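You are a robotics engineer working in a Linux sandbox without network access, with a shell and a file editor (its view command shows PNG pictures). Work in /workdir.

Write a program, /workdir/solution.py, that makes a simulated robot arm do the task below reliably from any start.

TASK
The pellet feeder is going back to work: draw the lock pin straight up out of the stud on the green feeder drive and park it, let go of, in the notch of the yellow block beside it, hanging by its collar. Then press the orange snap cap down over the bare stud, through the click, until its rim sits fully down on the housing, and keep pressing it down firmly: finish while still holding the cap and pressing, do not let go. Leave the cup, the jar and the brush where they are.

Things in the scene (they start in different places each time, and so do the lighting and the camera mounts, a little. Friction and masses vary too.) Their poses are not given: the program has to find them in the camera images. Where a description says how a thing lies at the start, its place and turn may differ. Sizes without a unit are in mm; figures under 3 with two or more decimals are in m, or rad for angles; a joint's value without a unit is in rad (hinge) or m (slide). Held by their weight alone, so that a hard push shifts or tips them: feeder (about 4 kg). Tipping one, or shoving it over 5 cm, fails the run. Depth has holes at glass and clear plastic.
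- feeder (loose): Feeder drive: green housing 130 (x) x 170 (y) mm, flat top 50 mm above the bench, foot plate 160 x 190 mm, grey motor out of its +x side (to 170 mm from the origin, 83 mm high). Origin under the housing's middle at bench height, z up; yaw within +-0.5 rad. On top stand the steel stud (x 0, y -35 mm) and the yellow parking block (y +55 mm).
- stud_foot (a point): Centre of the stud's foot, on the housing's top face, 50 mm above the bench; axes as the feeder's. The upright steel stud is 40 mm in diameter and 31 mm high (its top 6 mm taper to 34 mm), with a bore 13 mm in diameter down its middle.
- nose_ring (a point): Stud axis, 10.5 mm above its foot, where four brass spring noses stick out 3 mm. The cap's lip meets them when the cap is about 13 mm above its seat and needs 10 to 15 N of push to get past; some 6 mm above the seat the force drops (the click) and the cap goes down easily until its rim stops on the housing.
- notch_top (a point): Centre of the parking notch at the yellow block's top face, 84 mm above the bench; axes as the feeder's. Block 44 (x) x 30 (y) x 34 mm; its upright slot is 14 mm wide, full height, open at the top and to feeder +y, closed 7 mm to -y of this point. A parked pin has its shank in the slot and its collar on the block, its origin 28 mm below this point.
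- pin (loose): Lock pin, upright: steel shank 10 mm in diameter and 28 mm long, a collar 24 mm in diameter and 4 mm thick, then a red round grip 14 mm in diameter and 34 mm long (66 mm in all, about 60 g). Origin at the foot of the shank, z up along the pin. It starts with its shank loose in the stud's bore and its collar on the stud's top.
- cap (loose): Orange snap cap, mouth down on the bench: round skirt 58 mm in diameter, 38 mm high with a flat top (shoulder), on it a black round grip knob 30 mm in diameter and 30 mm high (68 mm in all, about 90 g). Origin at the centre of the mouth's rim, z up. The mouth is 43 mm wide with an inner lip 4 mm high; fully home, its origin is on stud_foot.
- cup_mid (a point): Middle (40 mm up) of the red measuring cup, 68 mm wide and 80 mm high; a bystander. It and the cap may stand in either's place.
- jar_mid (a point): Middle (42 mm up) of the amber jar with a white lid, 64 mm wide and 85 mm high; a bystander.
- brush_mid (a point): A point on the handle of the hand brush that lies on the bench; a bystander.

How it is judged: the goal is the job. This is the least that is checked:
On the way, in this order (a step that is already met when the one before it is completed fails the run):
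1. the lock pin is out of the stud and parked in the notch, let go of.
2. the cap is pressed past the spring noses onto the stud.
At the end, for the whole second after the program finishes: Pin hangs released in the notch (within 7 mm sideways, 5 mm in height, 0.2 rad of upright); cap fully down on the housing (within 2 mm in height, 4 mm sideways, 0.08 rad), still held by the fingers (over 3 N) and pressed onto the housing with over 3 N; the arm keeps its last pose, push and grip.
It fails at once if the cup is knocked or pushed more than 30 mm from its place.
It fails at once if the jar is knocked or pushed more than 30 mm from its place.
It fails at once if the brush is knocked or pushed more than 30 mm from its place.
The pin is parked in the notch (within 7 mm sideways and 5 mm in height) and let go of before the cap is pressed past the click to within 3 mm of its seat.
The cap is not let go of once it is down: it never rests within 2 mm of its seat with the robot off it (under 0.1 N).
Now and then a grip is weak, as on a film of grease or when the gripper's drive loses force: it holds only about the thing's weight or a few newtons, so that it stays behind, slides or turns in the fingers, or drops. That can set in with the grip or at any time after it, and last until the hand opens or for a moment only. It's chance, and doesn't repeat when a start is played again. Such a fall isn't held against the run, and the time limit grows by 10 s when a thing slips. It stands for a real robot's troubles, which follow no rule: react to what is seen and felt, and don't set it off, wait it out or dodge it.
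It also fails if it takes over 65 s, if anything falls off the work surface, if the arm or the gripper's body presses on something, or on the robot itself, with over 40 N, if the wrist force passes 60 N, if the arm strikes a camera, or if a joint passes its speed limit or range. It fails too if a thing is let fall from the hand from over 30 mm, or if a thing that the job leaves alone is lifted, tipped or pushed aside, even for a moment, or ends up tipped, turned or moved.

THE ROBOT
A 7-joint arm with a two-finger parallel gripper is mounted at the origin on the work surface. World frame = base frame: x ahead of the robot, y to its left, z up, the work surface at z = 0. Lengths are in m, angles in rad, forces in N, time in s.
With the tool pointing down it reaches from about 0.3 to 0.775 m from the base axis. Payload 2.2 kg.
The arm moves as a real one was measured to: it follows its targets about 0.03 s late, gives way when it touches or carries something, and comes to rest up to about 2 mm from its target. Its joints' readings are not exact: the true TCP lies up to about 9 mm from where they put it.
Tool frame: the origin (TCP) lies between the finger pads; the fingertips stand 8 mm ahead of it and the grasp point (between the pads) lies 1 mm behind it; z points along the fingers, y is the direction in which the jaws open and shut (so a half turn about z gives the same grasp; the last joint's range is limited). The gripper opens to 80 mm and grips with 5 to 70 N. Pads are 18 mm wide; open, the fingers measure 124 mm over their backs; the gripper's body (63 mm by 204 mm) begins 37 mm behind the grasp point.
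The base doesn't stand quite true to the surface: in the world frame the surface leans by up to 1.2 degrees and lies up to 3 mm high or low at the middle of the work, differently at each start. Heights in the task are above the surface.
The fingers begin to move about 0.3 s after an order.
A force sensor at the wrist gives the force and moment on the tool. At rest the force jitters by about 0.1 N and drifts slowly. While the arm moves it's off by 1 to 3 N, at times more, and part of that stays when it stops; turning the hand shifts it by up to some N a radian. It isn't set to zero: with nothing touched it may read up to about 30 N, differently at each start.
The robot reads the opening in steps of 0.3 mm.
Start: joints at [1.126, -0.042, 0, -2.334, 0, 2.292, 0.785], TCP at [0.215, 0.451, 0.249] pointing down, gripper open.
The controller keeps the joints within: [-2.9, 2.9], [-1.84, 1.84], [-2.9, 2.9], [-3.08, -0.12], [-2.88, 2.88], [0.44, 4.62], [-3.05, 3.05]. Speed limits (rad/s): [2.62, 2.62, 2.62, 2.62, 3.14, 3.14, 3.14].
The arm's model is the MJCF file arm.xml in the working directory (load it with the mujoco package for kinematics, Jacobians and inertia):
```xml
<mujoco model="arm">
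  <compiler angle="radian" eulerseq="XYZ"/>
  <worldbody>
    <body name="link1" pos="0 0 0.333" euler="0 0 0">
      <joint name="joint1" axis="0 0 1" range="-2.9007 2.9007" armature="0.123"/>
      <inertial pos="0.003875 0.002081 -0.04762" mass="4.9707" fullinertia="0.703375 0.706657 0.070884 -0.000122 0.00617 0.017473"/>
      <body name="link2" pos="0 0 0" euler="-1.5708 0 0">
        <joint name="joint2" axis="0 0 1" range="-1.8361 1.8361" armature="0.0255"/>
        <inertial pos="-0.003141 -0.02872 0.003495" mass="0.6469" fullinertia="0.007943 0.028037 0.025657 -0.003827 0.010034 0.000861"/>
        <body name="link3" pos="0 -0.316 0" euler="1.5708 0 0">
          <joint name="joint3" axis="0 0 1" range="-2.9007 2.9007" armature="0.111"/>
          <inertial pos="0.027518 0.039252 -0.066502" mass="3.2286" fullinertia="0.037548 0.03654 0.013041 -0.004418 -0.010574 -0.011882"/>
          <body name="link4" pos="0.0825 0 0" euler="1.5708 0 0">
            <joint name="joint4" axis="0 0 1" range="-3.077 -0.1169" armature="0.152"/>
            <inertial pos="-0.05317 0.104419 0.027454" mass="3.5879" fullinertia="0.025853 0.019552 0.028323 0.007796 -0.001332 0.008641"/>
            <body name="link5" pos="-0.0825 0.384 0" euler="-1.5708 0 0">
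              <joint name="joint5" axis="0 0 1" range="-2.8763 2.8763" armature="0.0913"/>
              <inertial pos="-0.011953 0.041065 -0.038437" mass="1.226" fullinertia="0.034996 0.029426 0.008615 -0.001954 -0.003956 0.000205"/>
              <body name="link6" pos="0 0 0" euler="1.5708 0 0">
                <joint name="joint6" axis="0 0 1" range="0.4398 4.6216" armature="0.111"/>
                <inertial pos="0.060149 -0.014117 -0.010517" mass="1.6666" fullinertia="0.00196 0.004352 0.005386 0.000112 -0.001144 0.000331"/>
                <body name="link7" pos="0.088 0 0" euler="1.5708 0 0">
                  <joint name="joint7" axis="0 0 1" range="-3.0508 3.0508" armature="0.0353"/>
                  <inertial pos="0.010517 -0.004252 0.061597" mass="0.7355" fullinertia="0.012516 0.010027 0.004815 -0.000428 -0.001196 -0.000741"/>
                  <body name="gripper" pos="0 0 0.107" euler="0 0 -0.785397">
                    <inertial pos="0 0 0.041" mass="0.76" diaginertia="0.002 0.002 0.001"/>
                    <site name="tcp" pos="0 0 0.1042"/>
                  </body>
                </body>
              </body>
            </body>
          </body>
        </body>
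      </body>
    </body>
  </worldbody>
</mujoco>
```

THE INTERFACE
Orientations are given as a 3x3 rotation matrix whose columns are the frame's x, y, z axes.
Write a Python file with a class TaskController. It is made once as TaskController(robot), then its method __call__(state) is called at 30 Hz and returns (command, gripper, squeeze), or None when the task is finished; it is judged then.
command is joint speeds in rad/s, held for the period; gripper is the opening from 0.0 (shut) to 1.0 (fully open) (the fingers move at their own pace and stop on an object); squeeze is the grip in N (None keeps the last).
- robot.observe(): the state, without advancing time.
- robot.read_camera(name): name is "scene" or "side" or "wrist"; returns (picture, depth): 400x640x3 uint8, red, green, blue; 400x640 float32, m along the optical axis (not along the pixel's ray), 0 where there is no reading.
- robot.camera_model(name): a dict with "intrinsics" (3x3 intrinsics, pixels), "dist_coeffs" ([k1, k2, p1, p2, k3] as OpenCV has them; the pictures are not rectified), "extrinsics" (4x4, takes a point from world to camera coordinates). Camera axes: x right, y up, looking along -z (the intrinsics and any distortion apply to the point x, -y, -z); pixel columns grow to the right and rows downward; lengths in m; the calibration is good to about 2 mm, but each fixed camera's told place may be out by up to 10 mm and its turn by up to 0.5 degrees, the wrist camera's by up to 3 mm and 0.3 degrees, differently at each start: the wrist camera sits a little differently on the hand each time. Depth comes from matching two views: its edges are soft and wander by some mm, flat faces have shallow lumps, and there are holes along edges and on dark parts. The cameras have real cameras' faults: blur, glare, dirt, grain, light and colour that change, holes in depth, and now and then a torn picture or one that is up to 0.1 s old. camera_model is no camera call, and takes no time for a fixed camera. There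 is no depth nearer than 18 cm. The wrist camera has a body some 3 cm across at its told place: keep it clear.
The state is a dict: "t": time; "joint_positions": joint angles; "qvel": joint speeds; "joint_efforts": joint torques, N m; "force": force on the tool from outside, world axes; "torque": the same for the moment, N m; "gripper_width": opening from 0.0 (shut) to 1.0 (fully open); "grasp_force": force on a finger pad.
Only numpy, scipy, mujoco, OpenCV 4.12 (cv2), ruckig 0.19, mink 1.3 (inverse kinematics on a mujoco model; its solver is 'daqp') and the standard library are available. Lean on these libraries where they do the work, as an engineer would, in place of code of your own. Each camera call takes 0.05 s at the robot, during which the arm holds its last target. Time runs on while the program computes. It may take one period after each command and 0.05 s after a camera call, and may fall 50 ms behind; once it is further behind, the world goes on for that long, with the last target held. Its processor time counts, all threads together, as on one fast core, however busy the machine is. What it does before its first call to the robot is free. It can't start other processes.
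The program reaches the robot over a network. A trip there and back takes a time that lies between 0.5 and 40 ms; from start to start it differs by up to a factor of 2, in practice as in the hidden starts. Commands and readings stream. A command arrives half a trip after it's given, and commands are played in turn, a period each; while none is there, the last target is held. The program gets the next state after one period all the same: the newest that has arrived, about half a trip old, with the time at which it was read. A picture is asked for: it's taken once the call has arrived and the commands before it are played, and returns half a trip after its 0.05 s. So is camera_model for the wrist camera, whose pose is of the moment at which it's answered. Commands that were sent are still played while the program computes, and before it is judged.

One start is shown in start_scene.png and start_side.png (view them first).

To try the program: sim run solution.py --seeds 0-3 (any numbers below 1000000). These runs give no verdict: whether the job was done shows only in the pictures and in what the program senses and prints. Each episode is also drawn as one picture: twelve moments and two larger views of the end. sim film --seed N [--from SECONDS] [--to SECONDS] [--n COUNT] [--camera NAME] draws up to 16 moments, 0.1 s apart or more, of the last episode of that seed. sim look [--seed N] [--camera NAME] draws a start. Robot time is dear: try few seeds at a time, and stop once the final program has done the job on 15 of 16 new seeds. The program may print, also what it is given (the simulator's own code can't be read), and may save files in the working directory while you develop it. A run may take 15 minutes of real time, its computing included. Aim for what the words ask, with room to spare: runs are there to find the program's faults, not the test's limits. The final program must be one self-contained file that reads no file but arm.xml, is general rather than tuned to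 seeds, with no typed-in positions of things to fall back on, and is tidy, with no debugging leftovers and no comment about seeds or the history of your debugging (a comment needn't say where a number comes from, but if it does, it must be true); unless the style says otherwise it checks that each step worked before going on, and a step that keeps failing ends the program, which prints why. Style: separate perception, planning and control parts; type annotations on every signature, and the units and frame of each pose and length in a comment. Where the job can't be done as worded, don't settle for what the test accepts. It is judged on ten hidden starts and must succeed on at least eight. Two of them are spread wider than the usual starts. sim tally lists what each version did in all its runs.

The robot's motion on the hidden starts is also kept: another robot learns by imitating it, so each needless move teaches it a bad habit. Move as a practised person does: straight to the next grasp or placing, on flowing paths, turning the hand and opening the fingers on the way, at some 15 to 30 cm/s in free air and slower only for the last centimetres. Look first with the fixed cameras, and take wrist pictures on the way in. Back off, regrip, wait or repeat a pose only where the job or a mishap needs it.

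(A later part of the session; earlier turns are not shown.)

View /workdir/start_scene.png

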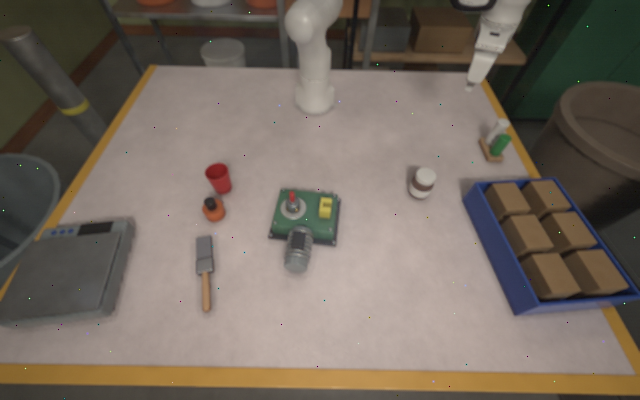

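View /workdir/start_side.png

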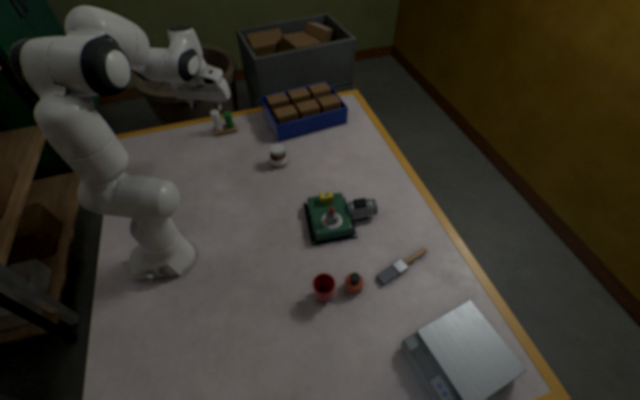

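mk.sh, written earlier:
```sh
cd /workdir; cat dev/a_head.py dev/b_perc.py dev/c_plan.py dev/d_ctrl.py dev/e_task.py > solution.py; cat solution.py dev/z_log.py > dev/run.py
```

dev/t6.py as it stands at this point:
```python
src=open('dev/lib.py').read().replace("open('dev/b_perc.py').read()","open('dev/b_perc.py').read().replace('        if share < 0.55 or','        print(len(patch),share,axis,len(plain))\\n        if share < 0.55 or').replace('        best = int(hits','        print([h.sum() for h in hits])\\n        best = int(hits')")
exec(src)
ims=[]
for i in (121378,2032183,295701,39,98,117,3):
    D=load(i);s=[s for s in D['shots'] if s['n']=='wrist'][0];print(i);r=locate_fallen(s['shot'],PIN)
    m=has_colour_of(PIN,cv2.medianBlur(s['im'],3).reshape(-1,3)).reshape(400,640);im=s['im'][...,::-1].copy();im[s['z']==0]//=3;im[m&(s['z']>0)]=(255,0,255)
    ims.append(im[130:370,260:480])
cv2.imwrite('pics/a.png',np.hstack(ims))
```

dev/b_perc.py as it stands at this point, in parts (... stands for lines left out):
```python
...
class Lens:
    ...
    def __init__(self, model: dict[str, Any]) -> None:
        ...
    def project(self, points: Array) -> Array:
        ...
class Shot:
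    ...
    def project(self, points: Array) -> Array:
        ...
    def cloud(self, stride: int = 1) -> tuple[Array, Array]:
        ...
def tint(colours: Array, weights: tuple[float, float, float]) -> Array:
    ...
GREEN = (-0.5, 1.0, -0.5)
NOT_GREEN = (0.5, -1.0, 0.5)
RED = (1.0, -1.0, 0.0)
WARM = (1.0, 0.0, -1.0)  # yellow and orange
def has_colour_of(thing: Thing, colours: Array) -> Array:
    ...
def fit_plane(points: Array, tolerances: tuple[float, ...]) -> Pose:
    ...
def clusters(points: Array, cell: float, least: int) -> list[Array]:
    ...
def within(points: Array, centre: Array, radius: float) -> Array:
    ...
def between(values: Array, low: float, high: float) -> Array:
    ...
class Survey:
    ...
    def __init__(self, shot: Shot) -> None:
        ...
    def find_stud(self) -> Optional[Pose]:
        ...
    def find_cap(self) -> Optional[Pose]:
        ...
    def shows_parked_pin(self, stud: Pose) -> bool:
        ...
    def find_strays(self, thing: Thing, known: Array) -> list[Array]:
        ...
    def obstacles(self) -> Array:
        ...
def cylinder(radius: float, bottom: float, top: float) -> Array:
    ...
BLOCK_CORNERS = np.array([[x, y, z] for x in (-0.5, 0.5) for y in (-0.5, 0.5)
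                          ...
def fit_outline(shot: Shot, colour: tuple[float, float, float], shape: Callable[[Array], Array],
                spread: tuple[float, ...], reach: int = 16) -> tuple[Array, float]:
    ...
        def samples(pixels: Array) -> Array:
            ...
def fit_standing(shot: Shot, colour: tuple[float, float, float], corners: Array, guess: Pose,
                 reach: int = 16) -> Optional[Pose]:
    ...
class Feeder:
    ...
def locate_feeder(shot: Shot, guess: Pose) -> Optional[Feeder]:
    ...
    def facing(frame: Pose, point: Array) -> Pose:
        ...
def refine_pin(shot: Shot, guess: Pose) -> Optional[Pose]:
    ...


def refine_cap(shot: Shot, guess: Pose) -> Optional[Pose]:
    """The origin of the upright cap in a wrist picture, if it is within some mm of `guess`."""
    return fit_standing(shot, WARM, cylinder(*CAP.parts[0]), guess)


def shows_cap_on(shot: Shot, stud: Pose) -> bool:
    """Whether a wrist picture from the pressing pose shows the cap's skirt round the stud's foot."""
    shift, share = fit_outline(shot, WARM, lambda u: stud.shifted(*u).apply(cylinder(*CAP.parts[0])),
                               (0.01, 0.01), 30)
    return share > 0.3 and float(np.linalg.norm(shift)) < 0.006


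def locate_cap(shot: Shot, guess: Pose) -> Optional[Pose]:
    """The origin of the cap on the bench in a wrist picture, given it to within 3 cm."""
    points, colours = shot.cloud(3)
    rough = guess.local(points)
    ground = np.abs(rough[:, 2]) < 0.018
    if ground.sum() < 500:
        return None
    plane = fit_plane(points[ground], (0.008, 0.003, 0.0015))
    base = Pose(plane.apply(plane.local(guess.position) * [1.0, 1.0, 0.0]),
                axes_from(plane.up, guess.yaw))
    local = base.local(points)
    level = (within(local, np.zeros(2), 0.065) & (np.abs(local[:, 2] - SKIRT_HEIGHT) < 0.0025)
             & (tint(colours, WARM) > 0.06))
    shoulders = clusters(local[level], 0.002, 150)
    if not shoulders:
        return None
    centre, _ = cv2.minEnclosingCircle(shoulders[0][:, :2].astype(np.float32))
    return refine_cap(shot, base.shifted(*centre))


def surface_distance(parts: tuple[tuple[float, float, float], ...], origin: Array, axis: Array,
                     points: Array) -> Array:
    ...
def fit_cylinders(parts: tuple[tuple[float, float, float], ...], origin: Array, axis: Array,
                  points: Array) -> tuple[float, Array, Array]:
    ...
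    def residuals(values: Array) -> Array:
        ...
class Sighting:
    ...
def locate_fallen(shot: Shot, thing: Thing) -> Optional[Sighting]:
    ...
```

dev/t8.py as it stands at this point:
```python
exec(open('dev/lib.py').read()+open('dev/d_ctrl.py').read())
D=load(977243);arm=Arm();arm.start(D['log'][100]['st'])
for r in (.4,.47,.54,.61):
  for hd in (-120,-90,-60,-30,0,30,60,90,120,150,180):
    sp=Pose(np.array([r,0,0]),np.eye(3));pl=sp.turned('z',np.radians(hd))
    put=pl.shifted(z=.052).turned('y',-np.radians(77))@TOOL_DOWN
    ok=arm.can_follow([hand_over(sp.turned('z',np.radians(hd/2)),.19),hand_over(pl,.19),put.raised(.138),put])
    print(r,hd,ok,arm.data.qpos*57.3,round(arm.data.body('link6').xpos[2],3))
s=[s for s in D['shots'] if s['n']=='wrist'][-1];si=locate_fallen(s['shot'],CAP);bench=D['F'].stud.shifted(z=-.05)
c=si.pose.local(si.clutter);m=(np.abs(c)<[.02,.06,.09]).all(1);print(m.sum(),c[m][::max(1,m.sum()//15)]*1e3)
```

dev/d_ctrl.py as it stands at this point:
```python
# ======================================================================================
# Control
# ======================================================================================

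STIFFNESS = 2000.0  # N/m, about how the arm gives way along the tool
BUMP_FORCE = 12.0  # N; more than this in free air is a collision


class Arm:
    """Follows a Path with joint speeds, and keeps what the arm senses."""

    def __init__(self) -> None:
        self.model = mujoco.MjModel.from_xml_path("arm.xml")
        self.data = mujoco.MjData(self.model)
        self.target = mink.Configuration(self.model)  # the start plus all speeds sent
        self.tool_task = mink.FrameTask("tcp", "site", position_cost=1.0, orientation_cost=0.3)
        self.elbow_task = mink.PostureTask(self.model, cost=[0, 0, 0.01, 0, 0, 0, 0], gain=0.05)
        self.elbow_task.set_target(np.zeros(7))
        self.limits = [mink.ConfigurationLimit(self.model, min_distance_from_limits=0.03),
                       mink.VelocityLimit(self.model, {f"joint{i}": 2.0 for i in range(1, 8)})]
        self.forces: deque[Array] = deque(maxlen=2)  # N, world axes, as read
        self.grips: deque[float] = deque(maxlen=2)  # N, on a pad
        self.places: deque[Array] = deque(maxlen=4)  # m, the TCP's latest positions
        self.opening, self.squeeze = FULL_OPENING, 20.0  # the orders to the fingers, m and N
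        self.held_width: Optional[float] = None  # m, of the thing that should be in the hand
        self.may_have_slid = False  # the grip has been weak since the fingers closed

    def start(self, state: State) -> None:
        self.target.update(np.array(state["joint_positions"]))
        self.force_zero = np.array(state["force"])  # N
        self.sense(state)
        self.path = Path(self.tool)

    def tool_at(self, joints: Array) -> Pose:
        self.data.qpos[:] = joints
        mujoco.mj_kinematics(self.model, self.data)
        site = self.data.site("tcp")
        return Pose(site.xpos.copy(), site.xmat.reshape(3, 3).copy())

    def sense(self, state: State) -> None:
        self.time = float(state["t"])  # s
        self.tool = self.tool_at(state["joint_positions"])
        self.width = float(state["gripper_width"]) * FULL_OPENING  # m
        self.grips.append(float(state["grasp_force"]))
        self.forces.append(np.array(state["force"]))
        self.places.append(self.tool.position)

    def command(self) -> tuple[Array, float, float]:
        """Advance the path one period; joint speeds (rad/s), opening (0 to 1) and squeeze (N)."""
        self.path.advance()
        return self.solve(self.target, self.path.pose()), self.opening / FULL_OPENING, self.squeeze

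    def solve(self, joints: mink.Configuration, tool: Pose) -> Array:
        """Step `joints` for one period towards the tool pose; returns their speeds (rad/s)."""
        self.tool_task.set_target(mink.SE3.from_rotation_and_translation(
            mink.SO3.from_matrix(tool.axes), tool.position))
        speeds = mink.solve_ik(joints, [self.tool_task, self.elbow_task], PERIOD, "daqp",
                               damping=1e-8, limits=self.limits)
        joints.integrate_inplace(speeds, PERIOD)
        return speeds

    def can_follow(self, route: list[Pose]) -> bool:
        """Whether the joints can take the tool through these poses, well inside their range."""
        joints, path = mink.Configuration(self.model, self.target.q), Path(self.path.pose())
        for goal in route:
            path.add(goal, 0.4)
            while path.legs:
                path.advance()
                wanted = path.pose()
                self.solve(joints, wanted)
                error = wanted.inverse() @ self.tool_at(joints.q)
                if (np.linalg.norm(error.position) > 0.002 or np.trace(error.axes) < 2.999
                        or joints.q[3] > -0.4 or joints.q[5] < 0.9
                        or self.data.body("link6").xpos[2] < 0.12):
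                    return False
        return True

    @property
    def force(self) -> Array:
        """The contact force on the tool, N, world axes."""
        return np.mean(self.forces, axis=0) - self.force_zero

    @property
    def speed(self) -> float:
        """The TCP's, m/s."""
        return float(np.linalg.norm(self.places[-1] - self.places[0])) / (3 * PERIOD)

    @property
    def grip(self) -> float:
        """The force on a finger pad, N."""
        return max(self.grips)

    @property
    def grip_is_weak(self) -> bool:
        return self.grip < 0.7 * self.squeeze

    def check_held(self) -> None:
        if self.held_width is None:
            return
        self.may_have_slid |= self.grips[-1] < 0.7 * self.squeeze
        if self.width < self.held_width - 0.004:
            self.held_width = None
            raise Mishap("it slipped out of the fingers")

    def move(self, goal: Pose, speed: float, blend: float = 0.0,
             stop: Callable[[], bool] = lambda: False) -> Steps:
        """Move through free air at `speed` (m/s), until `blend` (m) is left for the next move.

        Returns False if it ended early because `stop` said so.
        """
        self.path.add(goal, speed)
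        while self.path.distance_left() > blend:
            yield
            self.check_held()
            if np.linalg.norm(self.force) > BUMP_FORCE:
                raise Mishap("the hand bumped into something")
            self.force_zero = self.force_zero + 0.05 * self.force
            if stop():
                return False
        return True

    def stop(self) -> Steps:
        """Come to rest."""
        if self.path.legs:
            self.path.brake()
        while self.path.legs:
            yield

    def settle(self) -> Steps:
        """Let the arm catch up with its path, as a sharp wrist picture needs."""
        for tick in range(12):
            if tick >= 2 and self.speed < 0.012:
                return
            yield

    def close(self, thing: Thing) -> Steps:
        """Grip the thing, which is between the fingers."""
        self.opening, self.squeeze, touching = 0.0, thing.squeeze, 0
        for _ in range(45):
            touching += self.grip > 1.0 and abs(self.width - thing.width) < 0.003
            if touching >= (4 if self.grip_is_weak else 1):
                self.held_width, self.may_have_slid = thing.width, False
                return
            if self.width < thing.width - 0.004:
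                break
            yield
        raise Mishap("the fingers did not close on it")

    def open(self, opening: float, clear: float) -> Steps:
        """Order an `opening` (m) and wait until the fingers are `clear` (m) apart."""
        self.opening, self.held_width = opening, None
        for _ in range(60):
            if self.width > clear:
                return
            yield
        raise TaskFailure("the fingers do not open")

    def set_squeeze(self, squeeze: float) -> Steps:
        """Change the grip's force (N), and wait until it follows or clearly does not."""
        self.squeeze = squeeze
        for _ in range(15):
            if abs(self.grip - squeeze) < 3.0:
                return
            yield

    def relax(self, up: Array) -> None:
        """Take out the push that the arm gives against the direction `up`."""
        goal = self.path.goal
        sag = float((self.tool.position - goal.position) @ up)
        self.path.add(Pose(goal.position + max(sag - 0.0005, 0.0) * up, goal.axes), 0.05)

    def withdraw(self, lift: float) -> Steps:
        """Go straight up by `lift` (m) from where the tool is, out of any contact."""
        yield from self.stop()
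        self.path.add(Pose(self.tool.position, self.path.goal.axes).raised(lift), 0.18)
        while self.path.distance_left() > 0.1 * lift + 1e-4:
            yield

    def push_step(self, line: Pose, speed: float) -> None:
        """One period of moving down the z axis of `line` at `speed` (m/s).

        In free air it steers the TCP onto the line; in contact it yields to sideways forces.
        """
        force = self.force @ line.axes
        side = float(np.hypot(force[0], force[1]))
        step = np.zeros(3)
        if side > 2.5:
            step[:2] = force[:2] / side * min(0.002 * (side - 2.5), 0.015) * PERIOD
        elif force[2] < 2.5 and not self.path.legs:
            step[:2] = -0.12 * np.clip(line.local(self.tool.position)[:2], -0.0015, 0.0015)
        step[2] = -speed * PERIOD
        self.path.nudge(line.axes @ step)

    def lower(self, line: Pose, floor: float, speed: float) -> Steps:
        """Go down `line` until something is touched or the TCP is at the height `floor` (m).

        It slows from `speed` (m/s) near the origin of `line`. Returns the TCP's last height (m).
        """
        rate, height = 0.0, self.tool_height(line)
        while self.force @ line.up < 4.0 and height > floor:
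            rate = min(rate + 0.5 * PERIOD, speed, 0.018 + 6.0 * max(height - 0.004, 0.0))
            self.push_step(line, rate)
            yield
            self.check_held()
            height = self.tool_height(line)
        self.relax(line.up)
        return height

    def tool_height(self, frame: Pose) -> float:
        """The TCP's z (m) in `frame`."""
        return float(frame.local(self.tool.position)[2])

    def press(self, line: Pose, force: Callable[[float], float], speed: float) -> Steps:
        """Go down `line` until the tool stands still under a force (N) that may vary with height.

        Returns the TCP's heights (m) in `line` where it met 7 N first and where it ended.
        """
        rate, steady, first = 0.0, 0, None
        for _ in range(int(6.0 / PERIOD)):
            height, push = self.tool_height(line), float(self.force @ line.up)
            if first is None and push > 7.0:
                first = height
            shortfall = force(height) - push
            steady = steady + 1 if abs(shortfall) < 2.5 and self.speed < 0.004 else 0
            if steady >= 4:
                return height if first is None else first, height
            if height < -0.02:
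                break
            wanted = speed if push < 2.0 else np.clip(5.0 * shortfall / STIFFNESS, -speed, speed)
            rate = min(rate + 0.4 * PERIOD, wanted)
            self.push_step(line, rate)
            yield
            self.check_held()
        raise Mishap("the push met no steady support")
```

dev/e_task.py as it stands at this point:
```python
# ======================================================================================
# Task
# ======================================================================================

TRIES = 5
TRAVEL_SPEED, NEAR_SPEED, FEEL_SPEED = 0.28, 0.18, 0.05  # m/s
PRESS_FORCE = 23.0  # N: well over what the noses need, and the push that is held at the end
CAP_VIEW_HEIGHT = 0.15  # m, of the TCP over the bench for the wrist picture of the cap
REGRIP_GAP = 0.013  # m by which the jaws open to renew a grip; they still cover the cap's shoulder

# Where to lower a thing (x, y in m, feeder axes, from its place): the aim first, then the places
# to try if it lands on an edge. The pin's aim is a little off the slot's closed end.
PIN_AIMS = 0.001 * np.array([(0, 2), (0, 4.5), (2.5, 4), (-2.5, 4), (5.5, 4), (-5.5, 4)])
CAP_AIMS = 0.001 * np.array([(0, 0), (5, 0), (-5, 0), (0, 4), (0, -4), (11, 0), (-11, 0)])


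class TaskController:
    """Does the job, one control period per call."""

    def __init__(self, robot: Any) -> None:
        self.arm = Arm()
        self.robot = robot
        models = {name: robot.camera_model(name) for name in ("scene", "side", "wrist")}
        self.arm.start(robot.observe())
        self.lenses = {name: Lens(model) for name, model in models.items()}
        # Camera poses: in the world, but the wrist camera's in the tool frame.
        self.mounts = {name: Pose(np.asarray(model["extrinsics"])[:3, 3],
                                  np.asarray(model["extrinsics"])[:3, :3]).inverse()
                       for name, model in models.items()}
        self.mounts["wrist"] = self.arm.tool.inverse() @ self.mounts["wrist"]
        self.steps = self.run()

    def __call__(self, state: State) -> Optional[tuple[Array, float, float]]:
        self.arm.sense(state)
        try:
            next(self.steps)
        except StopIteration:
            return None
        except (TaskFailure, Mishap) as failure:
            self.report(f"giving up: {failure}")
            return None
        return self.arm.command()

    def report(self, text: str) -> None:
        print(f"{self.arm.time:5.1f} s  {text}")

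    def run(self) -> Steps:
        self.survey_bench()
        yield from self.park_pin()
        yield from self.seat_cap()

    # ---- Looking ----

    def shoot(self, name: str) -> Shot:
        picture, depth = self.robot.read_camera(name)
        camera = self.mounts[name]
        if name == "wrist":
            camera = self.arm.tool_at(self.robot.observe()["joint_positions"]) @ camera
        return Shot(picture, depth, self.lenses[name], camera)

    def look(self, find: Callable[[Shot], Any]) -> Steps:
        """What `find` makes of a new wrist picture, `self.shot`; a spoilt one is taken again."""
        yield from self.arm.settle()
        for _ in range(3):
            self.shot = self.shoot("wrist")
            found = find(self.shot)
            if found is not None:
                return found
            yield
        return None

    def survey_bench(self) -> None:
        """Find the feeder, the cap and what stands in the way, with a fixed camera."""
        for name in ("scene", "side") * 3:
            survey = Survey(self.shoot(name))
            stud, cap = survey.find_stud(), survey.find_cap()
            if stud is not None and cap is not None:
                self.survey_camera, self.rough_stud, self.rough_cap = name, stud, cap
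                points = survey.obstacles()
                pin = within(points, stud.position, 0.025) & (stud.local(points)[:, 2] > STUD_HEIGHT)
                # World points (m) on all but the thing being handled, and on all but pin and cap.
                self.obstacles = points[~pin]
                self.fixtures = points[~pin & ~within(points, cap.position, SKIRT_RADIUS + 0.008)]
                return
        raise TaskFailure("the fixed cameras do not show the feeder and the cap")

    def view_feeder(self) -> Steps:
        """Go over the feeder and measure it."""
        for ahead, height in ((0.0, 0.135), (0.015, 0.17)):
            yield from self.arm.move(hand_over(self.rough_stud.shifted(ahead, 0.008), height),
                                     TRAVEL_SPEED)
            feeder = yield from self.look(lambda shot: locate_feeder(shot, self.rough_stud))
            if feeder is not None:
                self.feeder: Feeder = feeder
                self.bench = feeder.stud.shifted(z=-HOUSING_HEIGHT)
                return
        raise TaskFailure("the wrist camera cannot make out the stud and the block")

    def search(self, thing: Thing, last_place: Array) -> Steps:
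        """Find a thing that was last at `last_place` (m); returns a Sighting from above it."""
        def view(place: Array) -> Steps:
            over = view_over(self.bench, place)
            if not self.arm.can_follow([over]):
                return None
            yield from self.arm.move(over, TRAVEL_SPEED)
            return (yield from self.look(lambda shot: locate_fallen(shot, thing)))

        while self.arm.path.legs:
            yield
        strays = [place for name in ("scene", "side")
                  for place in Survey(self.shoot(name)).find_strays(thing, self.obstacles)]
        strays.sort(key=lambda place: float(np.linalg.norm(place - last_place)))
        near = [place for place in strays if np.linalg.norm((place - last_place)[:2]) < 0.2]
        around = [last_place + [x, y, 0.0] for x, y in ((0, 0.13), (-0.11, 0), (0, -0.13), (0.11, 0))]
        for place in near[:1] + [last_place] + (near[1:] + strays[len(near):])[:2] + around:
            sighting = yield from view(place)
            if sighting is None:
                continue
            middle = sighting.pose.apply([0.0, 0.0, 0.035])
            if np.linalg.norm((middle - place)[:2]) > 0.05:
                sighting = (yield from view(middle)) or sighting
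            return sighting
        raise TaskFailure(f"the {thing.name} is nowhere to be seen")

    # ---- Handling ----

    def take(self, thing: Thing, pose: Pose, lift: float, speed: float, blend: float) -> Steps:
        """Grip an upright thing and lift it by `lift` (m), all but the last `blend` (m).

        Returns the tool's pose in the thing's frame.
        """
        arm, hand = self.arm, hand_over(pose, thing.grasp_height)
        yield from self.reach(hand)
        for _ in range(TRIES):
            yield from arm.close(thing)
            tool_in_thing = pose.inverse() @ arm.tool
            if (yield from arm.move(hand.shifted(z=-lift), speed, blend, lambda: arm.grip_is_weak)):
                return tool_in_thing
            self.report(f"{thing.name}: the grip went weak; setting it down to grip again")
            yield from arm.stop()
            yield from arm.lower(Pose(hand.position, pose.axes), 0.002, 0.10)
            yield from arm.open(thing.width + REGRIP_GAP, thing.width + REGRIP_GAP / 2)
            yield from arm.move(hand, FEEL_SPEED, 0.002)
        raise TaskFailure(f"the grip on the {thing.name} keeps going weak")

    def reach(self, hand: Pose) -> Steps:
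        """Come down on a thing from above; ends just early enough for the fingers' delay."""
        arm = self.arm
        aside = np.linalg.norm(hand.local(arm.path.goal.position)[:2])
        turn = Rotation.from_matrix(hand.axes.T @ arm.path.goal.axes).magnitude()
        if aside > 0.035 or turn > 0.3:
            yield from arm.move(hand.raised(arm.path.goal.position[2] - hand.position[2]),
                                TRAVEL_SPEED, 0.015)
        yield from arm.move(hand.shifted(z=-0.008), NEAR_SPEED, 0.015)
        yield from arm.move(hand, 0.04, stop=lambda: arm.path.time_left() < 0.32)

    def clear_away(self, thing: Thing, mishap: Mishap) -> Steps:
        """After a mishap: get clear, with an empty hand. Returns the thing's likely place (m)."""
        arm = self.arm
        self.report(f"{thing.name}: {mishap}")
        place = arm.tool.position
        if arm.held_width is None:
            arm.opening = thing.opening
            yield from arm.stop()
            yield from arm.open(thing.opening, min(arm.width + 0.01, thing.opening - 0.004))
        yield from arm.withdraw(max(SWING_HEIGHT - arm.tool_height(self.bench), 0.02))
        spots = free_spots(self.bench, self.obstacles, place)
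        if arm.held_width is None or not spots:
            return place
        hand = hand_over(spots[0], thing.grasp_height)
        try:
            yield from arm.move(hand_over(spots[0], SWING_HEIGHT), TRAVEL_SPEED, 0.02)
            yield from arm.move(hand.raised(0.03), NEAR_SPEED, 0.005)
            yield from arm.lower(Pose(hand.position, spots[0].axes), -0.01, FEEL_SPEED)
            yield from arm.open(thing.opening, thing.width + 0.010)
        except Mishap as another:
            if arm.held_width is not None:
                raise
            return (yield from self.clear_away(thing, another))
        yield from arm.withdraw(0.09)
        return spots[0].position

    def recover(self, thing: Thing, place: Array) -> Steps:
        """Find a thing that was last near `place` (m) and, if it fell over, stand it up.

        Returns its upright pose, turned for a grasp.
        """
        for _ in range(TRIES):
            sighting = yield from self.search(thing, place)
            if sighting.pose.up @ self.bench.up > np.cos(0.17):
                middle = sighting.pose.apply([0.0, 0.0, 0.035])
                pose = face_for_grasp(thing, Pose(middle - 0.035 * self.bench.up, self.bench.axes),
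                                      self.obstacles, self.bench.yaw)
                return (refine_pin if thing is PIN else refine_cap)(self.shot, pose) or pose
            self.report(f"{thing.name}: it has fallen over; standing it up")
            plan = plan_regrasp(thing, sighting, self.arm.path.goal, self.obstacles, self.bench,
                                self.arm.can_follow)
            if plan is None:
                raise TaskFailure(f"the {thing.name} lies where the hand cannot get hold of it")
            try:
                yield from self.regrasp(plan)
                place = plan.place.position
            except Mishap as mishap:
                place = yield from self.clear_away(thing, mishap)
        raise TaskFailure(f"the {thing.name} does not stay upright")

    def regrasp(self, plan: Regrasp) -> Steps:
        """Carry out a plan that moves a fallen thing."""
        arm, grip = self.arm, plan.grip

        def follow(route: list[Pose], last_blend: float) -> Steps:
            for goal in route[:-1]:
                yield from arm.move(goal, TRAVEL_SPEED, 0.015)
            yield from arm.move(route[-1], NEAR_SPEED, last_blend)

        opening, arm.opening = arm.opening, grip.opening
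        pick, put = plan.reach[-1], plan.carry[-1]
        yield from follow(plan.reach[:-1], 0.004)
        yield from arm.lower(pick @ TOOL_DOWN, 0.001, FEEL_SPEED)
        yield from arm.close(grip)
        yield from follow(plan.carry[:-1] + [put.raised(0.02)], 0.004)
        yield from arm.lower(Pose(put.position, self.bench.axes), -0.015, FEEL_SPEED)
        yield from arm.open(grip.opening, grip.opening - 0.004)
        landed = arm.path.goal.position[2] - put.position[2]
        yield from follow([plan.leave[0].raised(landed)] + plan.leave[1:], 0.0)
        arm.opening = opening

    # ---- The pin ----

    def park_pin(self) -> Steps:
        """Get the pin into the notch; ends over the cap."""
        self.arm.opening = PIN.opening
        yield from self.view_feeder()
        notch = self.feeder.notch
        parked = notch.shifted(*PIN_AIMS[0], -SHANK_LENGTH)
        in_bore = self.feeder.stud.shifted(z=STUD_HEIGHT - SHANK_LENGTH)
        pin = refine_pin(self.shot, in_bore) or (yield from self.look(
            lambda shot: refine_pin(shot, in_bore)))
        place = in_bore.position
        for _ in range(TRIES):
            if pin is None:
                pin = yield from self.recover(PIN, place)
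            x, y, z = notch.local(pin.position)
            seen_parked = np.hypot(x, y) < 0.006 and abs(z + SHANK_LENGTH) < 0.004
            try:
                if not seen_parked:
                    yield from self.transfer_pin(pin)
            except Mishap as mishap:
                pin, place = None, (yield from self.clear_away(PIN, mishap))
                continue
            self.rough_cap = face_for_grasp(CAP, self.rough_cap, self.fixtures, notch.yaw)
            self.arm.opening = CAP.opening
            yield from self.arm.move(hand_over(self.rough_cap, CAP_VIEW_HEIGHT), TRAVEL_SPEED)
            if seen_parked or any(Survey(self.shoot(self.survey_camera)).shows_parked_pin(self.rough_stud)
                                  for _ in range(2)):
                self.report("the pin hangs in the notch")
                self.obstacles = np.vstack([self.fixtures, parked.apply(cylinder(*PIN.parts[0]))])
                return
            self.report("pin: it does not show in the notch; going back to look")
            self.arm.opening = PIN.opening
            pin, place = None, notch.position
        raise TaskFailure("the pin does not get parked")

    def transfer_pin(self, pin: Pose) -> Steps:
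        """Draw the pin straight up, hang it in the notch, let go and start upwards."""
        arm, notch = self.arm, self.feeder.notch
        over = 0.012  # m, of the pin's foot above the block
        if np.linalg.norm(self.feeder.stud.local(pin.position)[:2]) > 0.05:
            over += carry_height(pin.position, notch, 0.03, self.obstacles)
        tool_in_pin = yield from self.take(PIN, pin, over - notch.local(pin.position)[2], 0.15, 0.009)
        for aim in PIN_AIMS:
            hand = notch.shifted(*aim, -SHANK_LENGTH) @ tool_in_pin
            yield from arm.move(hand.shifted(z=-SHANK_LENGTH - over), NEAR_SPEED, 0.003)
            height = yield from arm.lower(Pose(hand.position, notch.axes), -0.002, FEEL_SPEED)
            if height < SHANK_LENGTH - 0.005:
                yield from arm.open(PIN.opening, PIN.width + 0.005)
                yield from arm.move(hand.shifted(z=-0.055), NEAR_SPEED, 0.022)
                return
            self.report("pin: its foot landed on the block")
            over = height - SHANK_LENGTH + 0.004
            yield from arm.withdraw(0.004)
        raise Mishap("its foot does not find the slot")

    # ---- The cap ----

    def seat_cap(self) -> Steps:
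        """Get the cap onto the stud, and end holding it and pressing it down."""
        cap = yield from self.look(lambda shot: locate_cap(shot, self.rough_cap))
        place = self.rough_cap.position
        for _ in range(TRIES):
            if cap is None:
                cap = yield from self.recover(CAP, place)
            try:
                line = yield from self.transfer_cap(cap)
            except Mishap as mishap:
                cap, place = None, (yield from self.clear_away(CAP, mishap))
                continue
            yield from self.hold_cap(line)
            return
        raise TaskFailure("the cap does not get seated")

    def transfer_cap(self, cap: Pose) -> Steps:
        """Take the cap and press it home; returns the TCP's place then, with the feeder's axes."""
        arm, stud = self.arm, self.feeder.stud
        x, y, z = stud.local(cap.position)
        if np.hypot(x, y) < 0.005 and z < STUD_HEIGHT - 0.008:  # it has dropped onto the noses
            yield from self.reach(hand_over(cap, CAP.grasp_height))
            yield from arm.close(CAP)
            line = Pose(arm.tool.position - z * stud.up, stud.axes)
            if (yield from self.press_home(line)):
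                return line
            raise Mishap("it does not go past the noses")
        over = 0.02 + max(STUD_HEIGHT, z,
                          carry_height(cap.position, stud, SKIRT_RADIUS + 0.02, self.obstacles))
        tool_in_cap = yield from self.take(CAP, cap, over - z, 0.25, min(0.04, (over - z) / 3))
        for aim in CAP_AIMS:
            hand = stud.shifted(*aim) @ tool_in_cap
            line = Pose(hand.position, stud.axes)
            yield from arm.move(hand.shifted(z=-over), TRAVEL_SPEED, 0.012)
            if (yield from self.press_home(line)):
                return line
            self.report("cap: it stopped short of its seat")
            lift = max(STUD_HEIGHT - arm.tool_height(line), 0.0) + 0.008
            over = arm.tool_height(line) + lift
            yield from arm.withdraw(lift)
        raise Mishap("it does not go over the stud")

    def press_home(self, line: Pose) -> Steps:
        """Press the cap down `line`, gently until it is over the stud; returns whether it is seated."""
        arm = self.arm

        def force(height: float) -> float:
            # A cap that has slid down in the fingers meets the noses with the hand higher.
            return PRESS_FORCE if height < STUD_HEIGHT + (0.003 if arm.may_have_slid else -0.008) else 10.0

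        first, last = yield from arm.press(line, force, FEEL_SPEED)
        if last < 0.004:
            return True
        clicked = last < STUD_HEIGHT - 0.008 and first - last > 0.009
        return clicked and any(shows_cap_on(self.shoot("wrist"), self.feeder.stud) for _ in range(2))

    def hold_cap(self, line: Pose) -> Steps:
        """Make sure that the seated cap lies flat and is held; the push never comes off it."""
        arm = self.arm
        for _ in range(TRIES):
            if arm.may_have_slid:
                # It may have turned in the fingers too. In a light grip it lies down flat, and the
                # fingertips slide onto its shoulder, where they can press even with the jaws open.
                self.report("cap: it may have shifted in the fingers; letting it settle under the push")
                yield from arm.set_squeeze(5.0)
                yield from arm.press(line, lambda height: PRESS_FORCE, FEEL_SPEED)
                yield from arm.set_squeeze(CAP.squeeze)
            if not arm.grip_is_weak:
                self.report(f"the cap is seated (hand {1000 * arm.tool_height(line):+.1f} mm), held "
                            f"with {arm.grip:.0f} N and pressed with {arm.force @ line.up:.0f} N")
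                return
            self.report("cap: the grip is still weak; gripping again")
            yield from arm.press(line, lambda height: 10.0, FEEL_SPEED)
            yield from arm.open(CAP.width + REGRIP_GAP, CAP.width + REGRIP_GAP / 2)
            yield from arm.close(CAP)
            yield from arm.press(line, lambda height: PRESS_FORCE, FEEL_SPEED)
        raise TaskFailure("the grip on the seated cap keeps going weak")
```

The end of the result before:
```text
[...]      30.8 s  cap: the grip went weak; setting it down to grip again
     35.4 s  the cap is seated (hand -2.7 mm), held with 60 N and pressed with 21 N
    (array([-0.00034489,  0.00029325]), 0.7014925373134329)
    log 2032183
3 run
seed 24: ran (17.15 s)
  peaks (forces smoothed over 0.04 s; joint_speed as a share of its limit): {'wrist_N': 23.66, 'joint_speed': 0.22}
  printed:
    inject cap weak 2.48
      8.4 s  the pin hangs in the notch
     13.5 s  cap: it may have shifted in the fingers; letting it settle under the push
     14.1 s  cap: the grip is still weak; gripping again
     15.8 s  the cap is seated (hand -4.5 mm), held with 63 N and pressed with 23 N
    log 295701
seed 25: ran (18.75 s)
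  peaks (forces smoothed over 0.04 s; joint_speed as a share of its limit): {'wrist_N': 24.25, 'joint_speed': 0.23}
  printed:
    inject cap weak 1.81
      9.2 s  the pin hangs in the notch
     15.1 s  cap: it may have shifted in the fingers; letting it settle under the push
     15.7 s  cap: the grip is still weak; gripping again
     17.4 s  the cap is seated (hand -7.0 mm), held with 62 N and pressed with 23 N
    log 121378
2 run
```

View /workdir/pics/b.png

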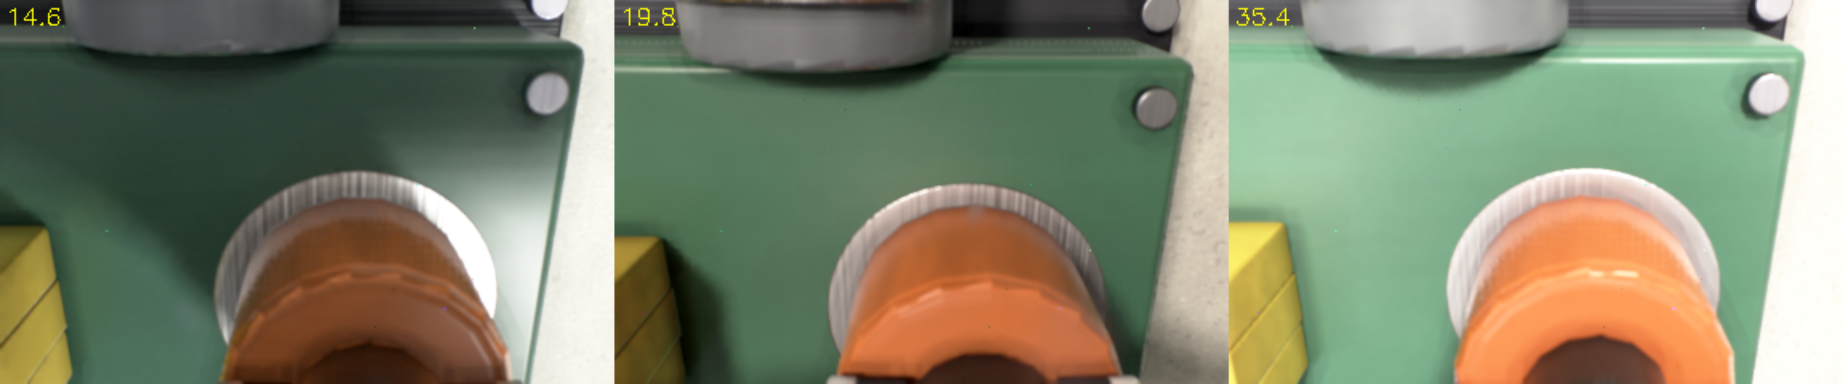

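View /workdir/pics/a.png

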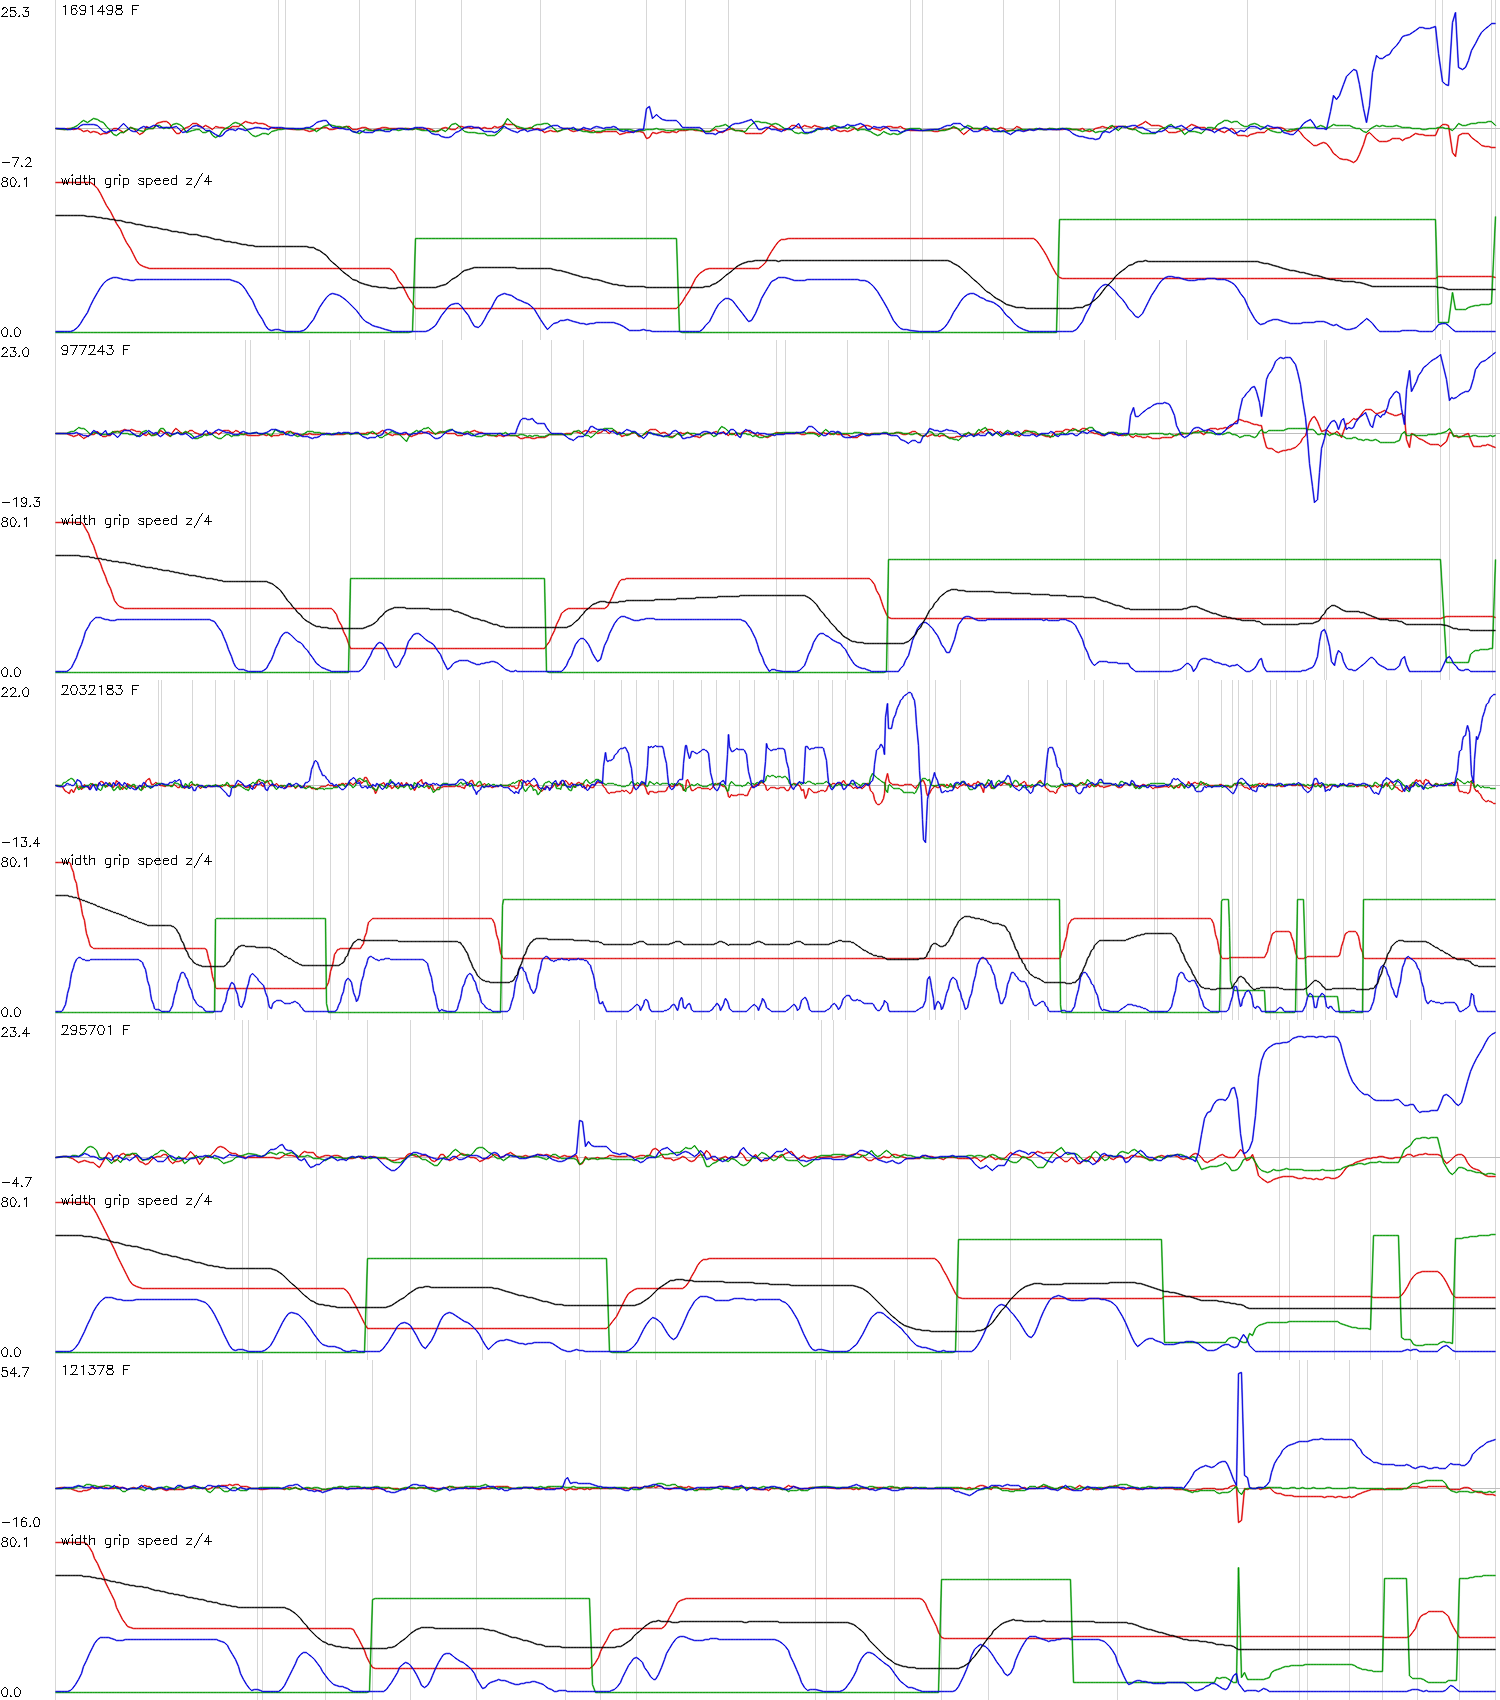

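```bash
cd /workdir; python - <<'E'
s=open('dev/b_perc.py').read()
a=s.index("def shows_cap_on");b=s.index("def locate_cap(");s=s[:a]+s[b:]
open('dev/b_perc.py','w').write(s)
s=open('dev/d_ctrl.py').read()
s=s.replace("deque[Array] = deque(maxlen=2)  # N","deque[Array] = deque(maxlen=3)  # N").replace("np.mean(self.forces, axis=0) - self","np.median(self.forces, axis=0) - self")
a=s.index("    def press(self")
s=s[:a]+'''    def press(self, line: Pose, force: Callable[[float], float], speed: float) -> Steps:
        """Go down `line` at up to `speed` (m/s) until the tool stands still under a force.

        `force` gives that force (N) for the TCP's height (m) in `line`. Returns the last height.
        """
        rate, steady = 0.0, 0
        for _ in range(int(6.0 / PERIOD)):
            height, push = self.tool_height(line), float(self.force @ line.up)
            shortfall = force(height) - push
            steady = steady + 1 if abs(shortfall) < 2.5 and self.speed < 0.004 else 0
            if steady >= 4:
                return height
            if height < -0.025:
                break
            wanted = speed if push < 2.0 else np.clip(4.5 * shortfall / STIFFNESS, -0.02, speed)
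            rate = min(rate + 0.4 * PERIOD, wanted)
            self.push_step(line, rate)
            yield
            self.check_held()
        raise Mishap("the push met no steady support")


'''
open('dev/d_ctrl.py','w').write(s)
s=open('dev/e_task.py').read()
a=s.index("        first, last = yield from arm.press(")
s=s[:a]+'''        height = yield from arm.press(line, force, FEEL_SPEED)
        if force(height) == PRESS_FORCE and (arm.may_have_slid or height > 0.0):
            self.report("cap: it may have shifted in the fingers; letting it settle under the push")
            height = yield from self.settle_cap(line)
        return height < 0.002

    def settle_cap(self, line: Pose) -> Steps:
        """Press with a light grip for a moment; returns the TCP's height (m) in `line`.

        The cap lies down flat, and the fingertips slide onto its shoulder: there their height
        tells the cap's, and they can press even with the jaws open.
        """
        yield from self.arm.set_squeeze(5.0)
        height = yield from self.arm.press(line, lambda _: PRESS_FORCE, FEEL_SPEED)
        yield from self.arm.set_squeeze(CAP.squeeze)
        return height

    def hold_cap(self, line: Pose) -> Steps:
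        """Make sure of the grip on the seated cap, without ever taking the push off it."""
        arm = self.arm
        for _ in range(TRIES):
            if not arm.grip_is_weak:
                self.report(f"the cap is seated (hand {1000 * arm.tool_height(line):+.1f} mm), held "
                            f"with {arm.grip:.0f} N and pressed with {arm.force @ line.up:.0f} N")
                return
            self.report("cap: the grip is weak; gripping again")
            yield from self.settle_cap(line)
            if arm.grip_is_weak:
                yield from arm.press(line, lambda _: 10.0, FEEL_SPEED)
                yield from arm.open(CAP.width + REGRIP_GAP, CAP.width + REGRIP_GAP / 2)
                yield from arm.close(CAP)
                yield from arm.press(line, lambda _: PRESS_FORCE, FEEL_SPEED)
        raise TaskFailure("the grip on the seated cap keeps going weak")
'''
s=s.replace(", (11, 0), (-11, 0)]","]").replace("TRIES = 5","TRIES = 6")
open('dev/e_task.py','w').write(s)
E
sh dev/mk.sh; . dev/inj.sh; inj "'','drop',(1.15,1.9),(1.9,2.9),.25"; sim run dev/inj.py --seeds 30-35 | grep -v drawn
```

```text
seed 30: ran (15.52 s)
  peaks (forces smoothed over 0.04 s; joint_speed as a share of its limit): {'wrist_N': 22.26, 'joint_speed': 0.24}
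  printed:
    inject pin drop 1.52
      8.7 s  the pin hangs in the notch
     14.2 s  the cap is seated (hand -1.5 mm), held with 60 N and pressed with 22 N
    log 350430
seed 31: ran (16.42 s)
  peaks (forces smoothed over 0.04 s; joint_speed as a share of its limit): {'wrist_N': 24.33, 'joint_speed': 0.26}
  printed:
    inject cap drop 2.8
      8.7 s  the pin hangs in the notch
     14.0 s  cap: it may have shifted in the fingers; letting it settle under the push
     15.1 s  the cap is seated (hand -7.3 mm), held with 65 N and pressed with 22 N
    log 1637564
seed 32: ran (16.62 s)
  peaks (forces smoothed over 0.04 s; joint_speed as a share of its limit): {'wrist_N': 21.48, 'joint_speed': 0.4}
  printed:
    inject cap drop 2.79
      8.5 s  the pin hangs in the notch
     14.2 s  cap: it may have shifted in the fingers; letting it settle under the push
     15.3 s  the cap is seated (hand -7.7 mm), held with 64 N and pressed with 23 N
    log 651590
seed 33: ran (22.37 s, 0.08 s of it while the program computed)
  peaks (forces smoothed over 0.04 s; joint_speed as a share of its limit): {'wrist_N': 21.68, 'joint_speed': 0.35}
  printed:
    inject pin drop 1.25
      5.4 s  pin: its foot landed on the block
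      5.9 s  pin: it slipped out of the fingers
     15.0 s  the pin hangs in the notch
     21.1 s  the cap is seated (hand -2.6 mm), held with 60 N and pressed with 22 N
    log 98943
seed 34: ran (16.02 s)
  peaks (forces smoothed over 0.04 s; joint_speed as a share of its limit): {'wrist_N': 24.11, 'joint_speed': 0.27}
  printed:
    inject pin drop 1.86
      9.2 s  the pin hangs in the notch
     14.7 s  the cap is seated (hand -1.4 mm), held with 60 N and pressed with 22 N
    log 2329109
seed 35: ran (19.62 s)
  peaks (forces smoothed over 0.04 s; joint_speed as a share of its limit): {'wrist_N': 23.22, 'joint_speed': 0.32}
  printed:
    inject cap drop 2.1
      9.2 s  the pin hangs in the notch
     14.2 s  cap: it may have shifted in the fingers; letting it settle under the push
     15.2 s  cap: the grip is weak; gripping again
     18.3 s  the cap is seated (hand -4.3 mm), held with 62 N and pressed with 22 N
    log 934224
6 run
```

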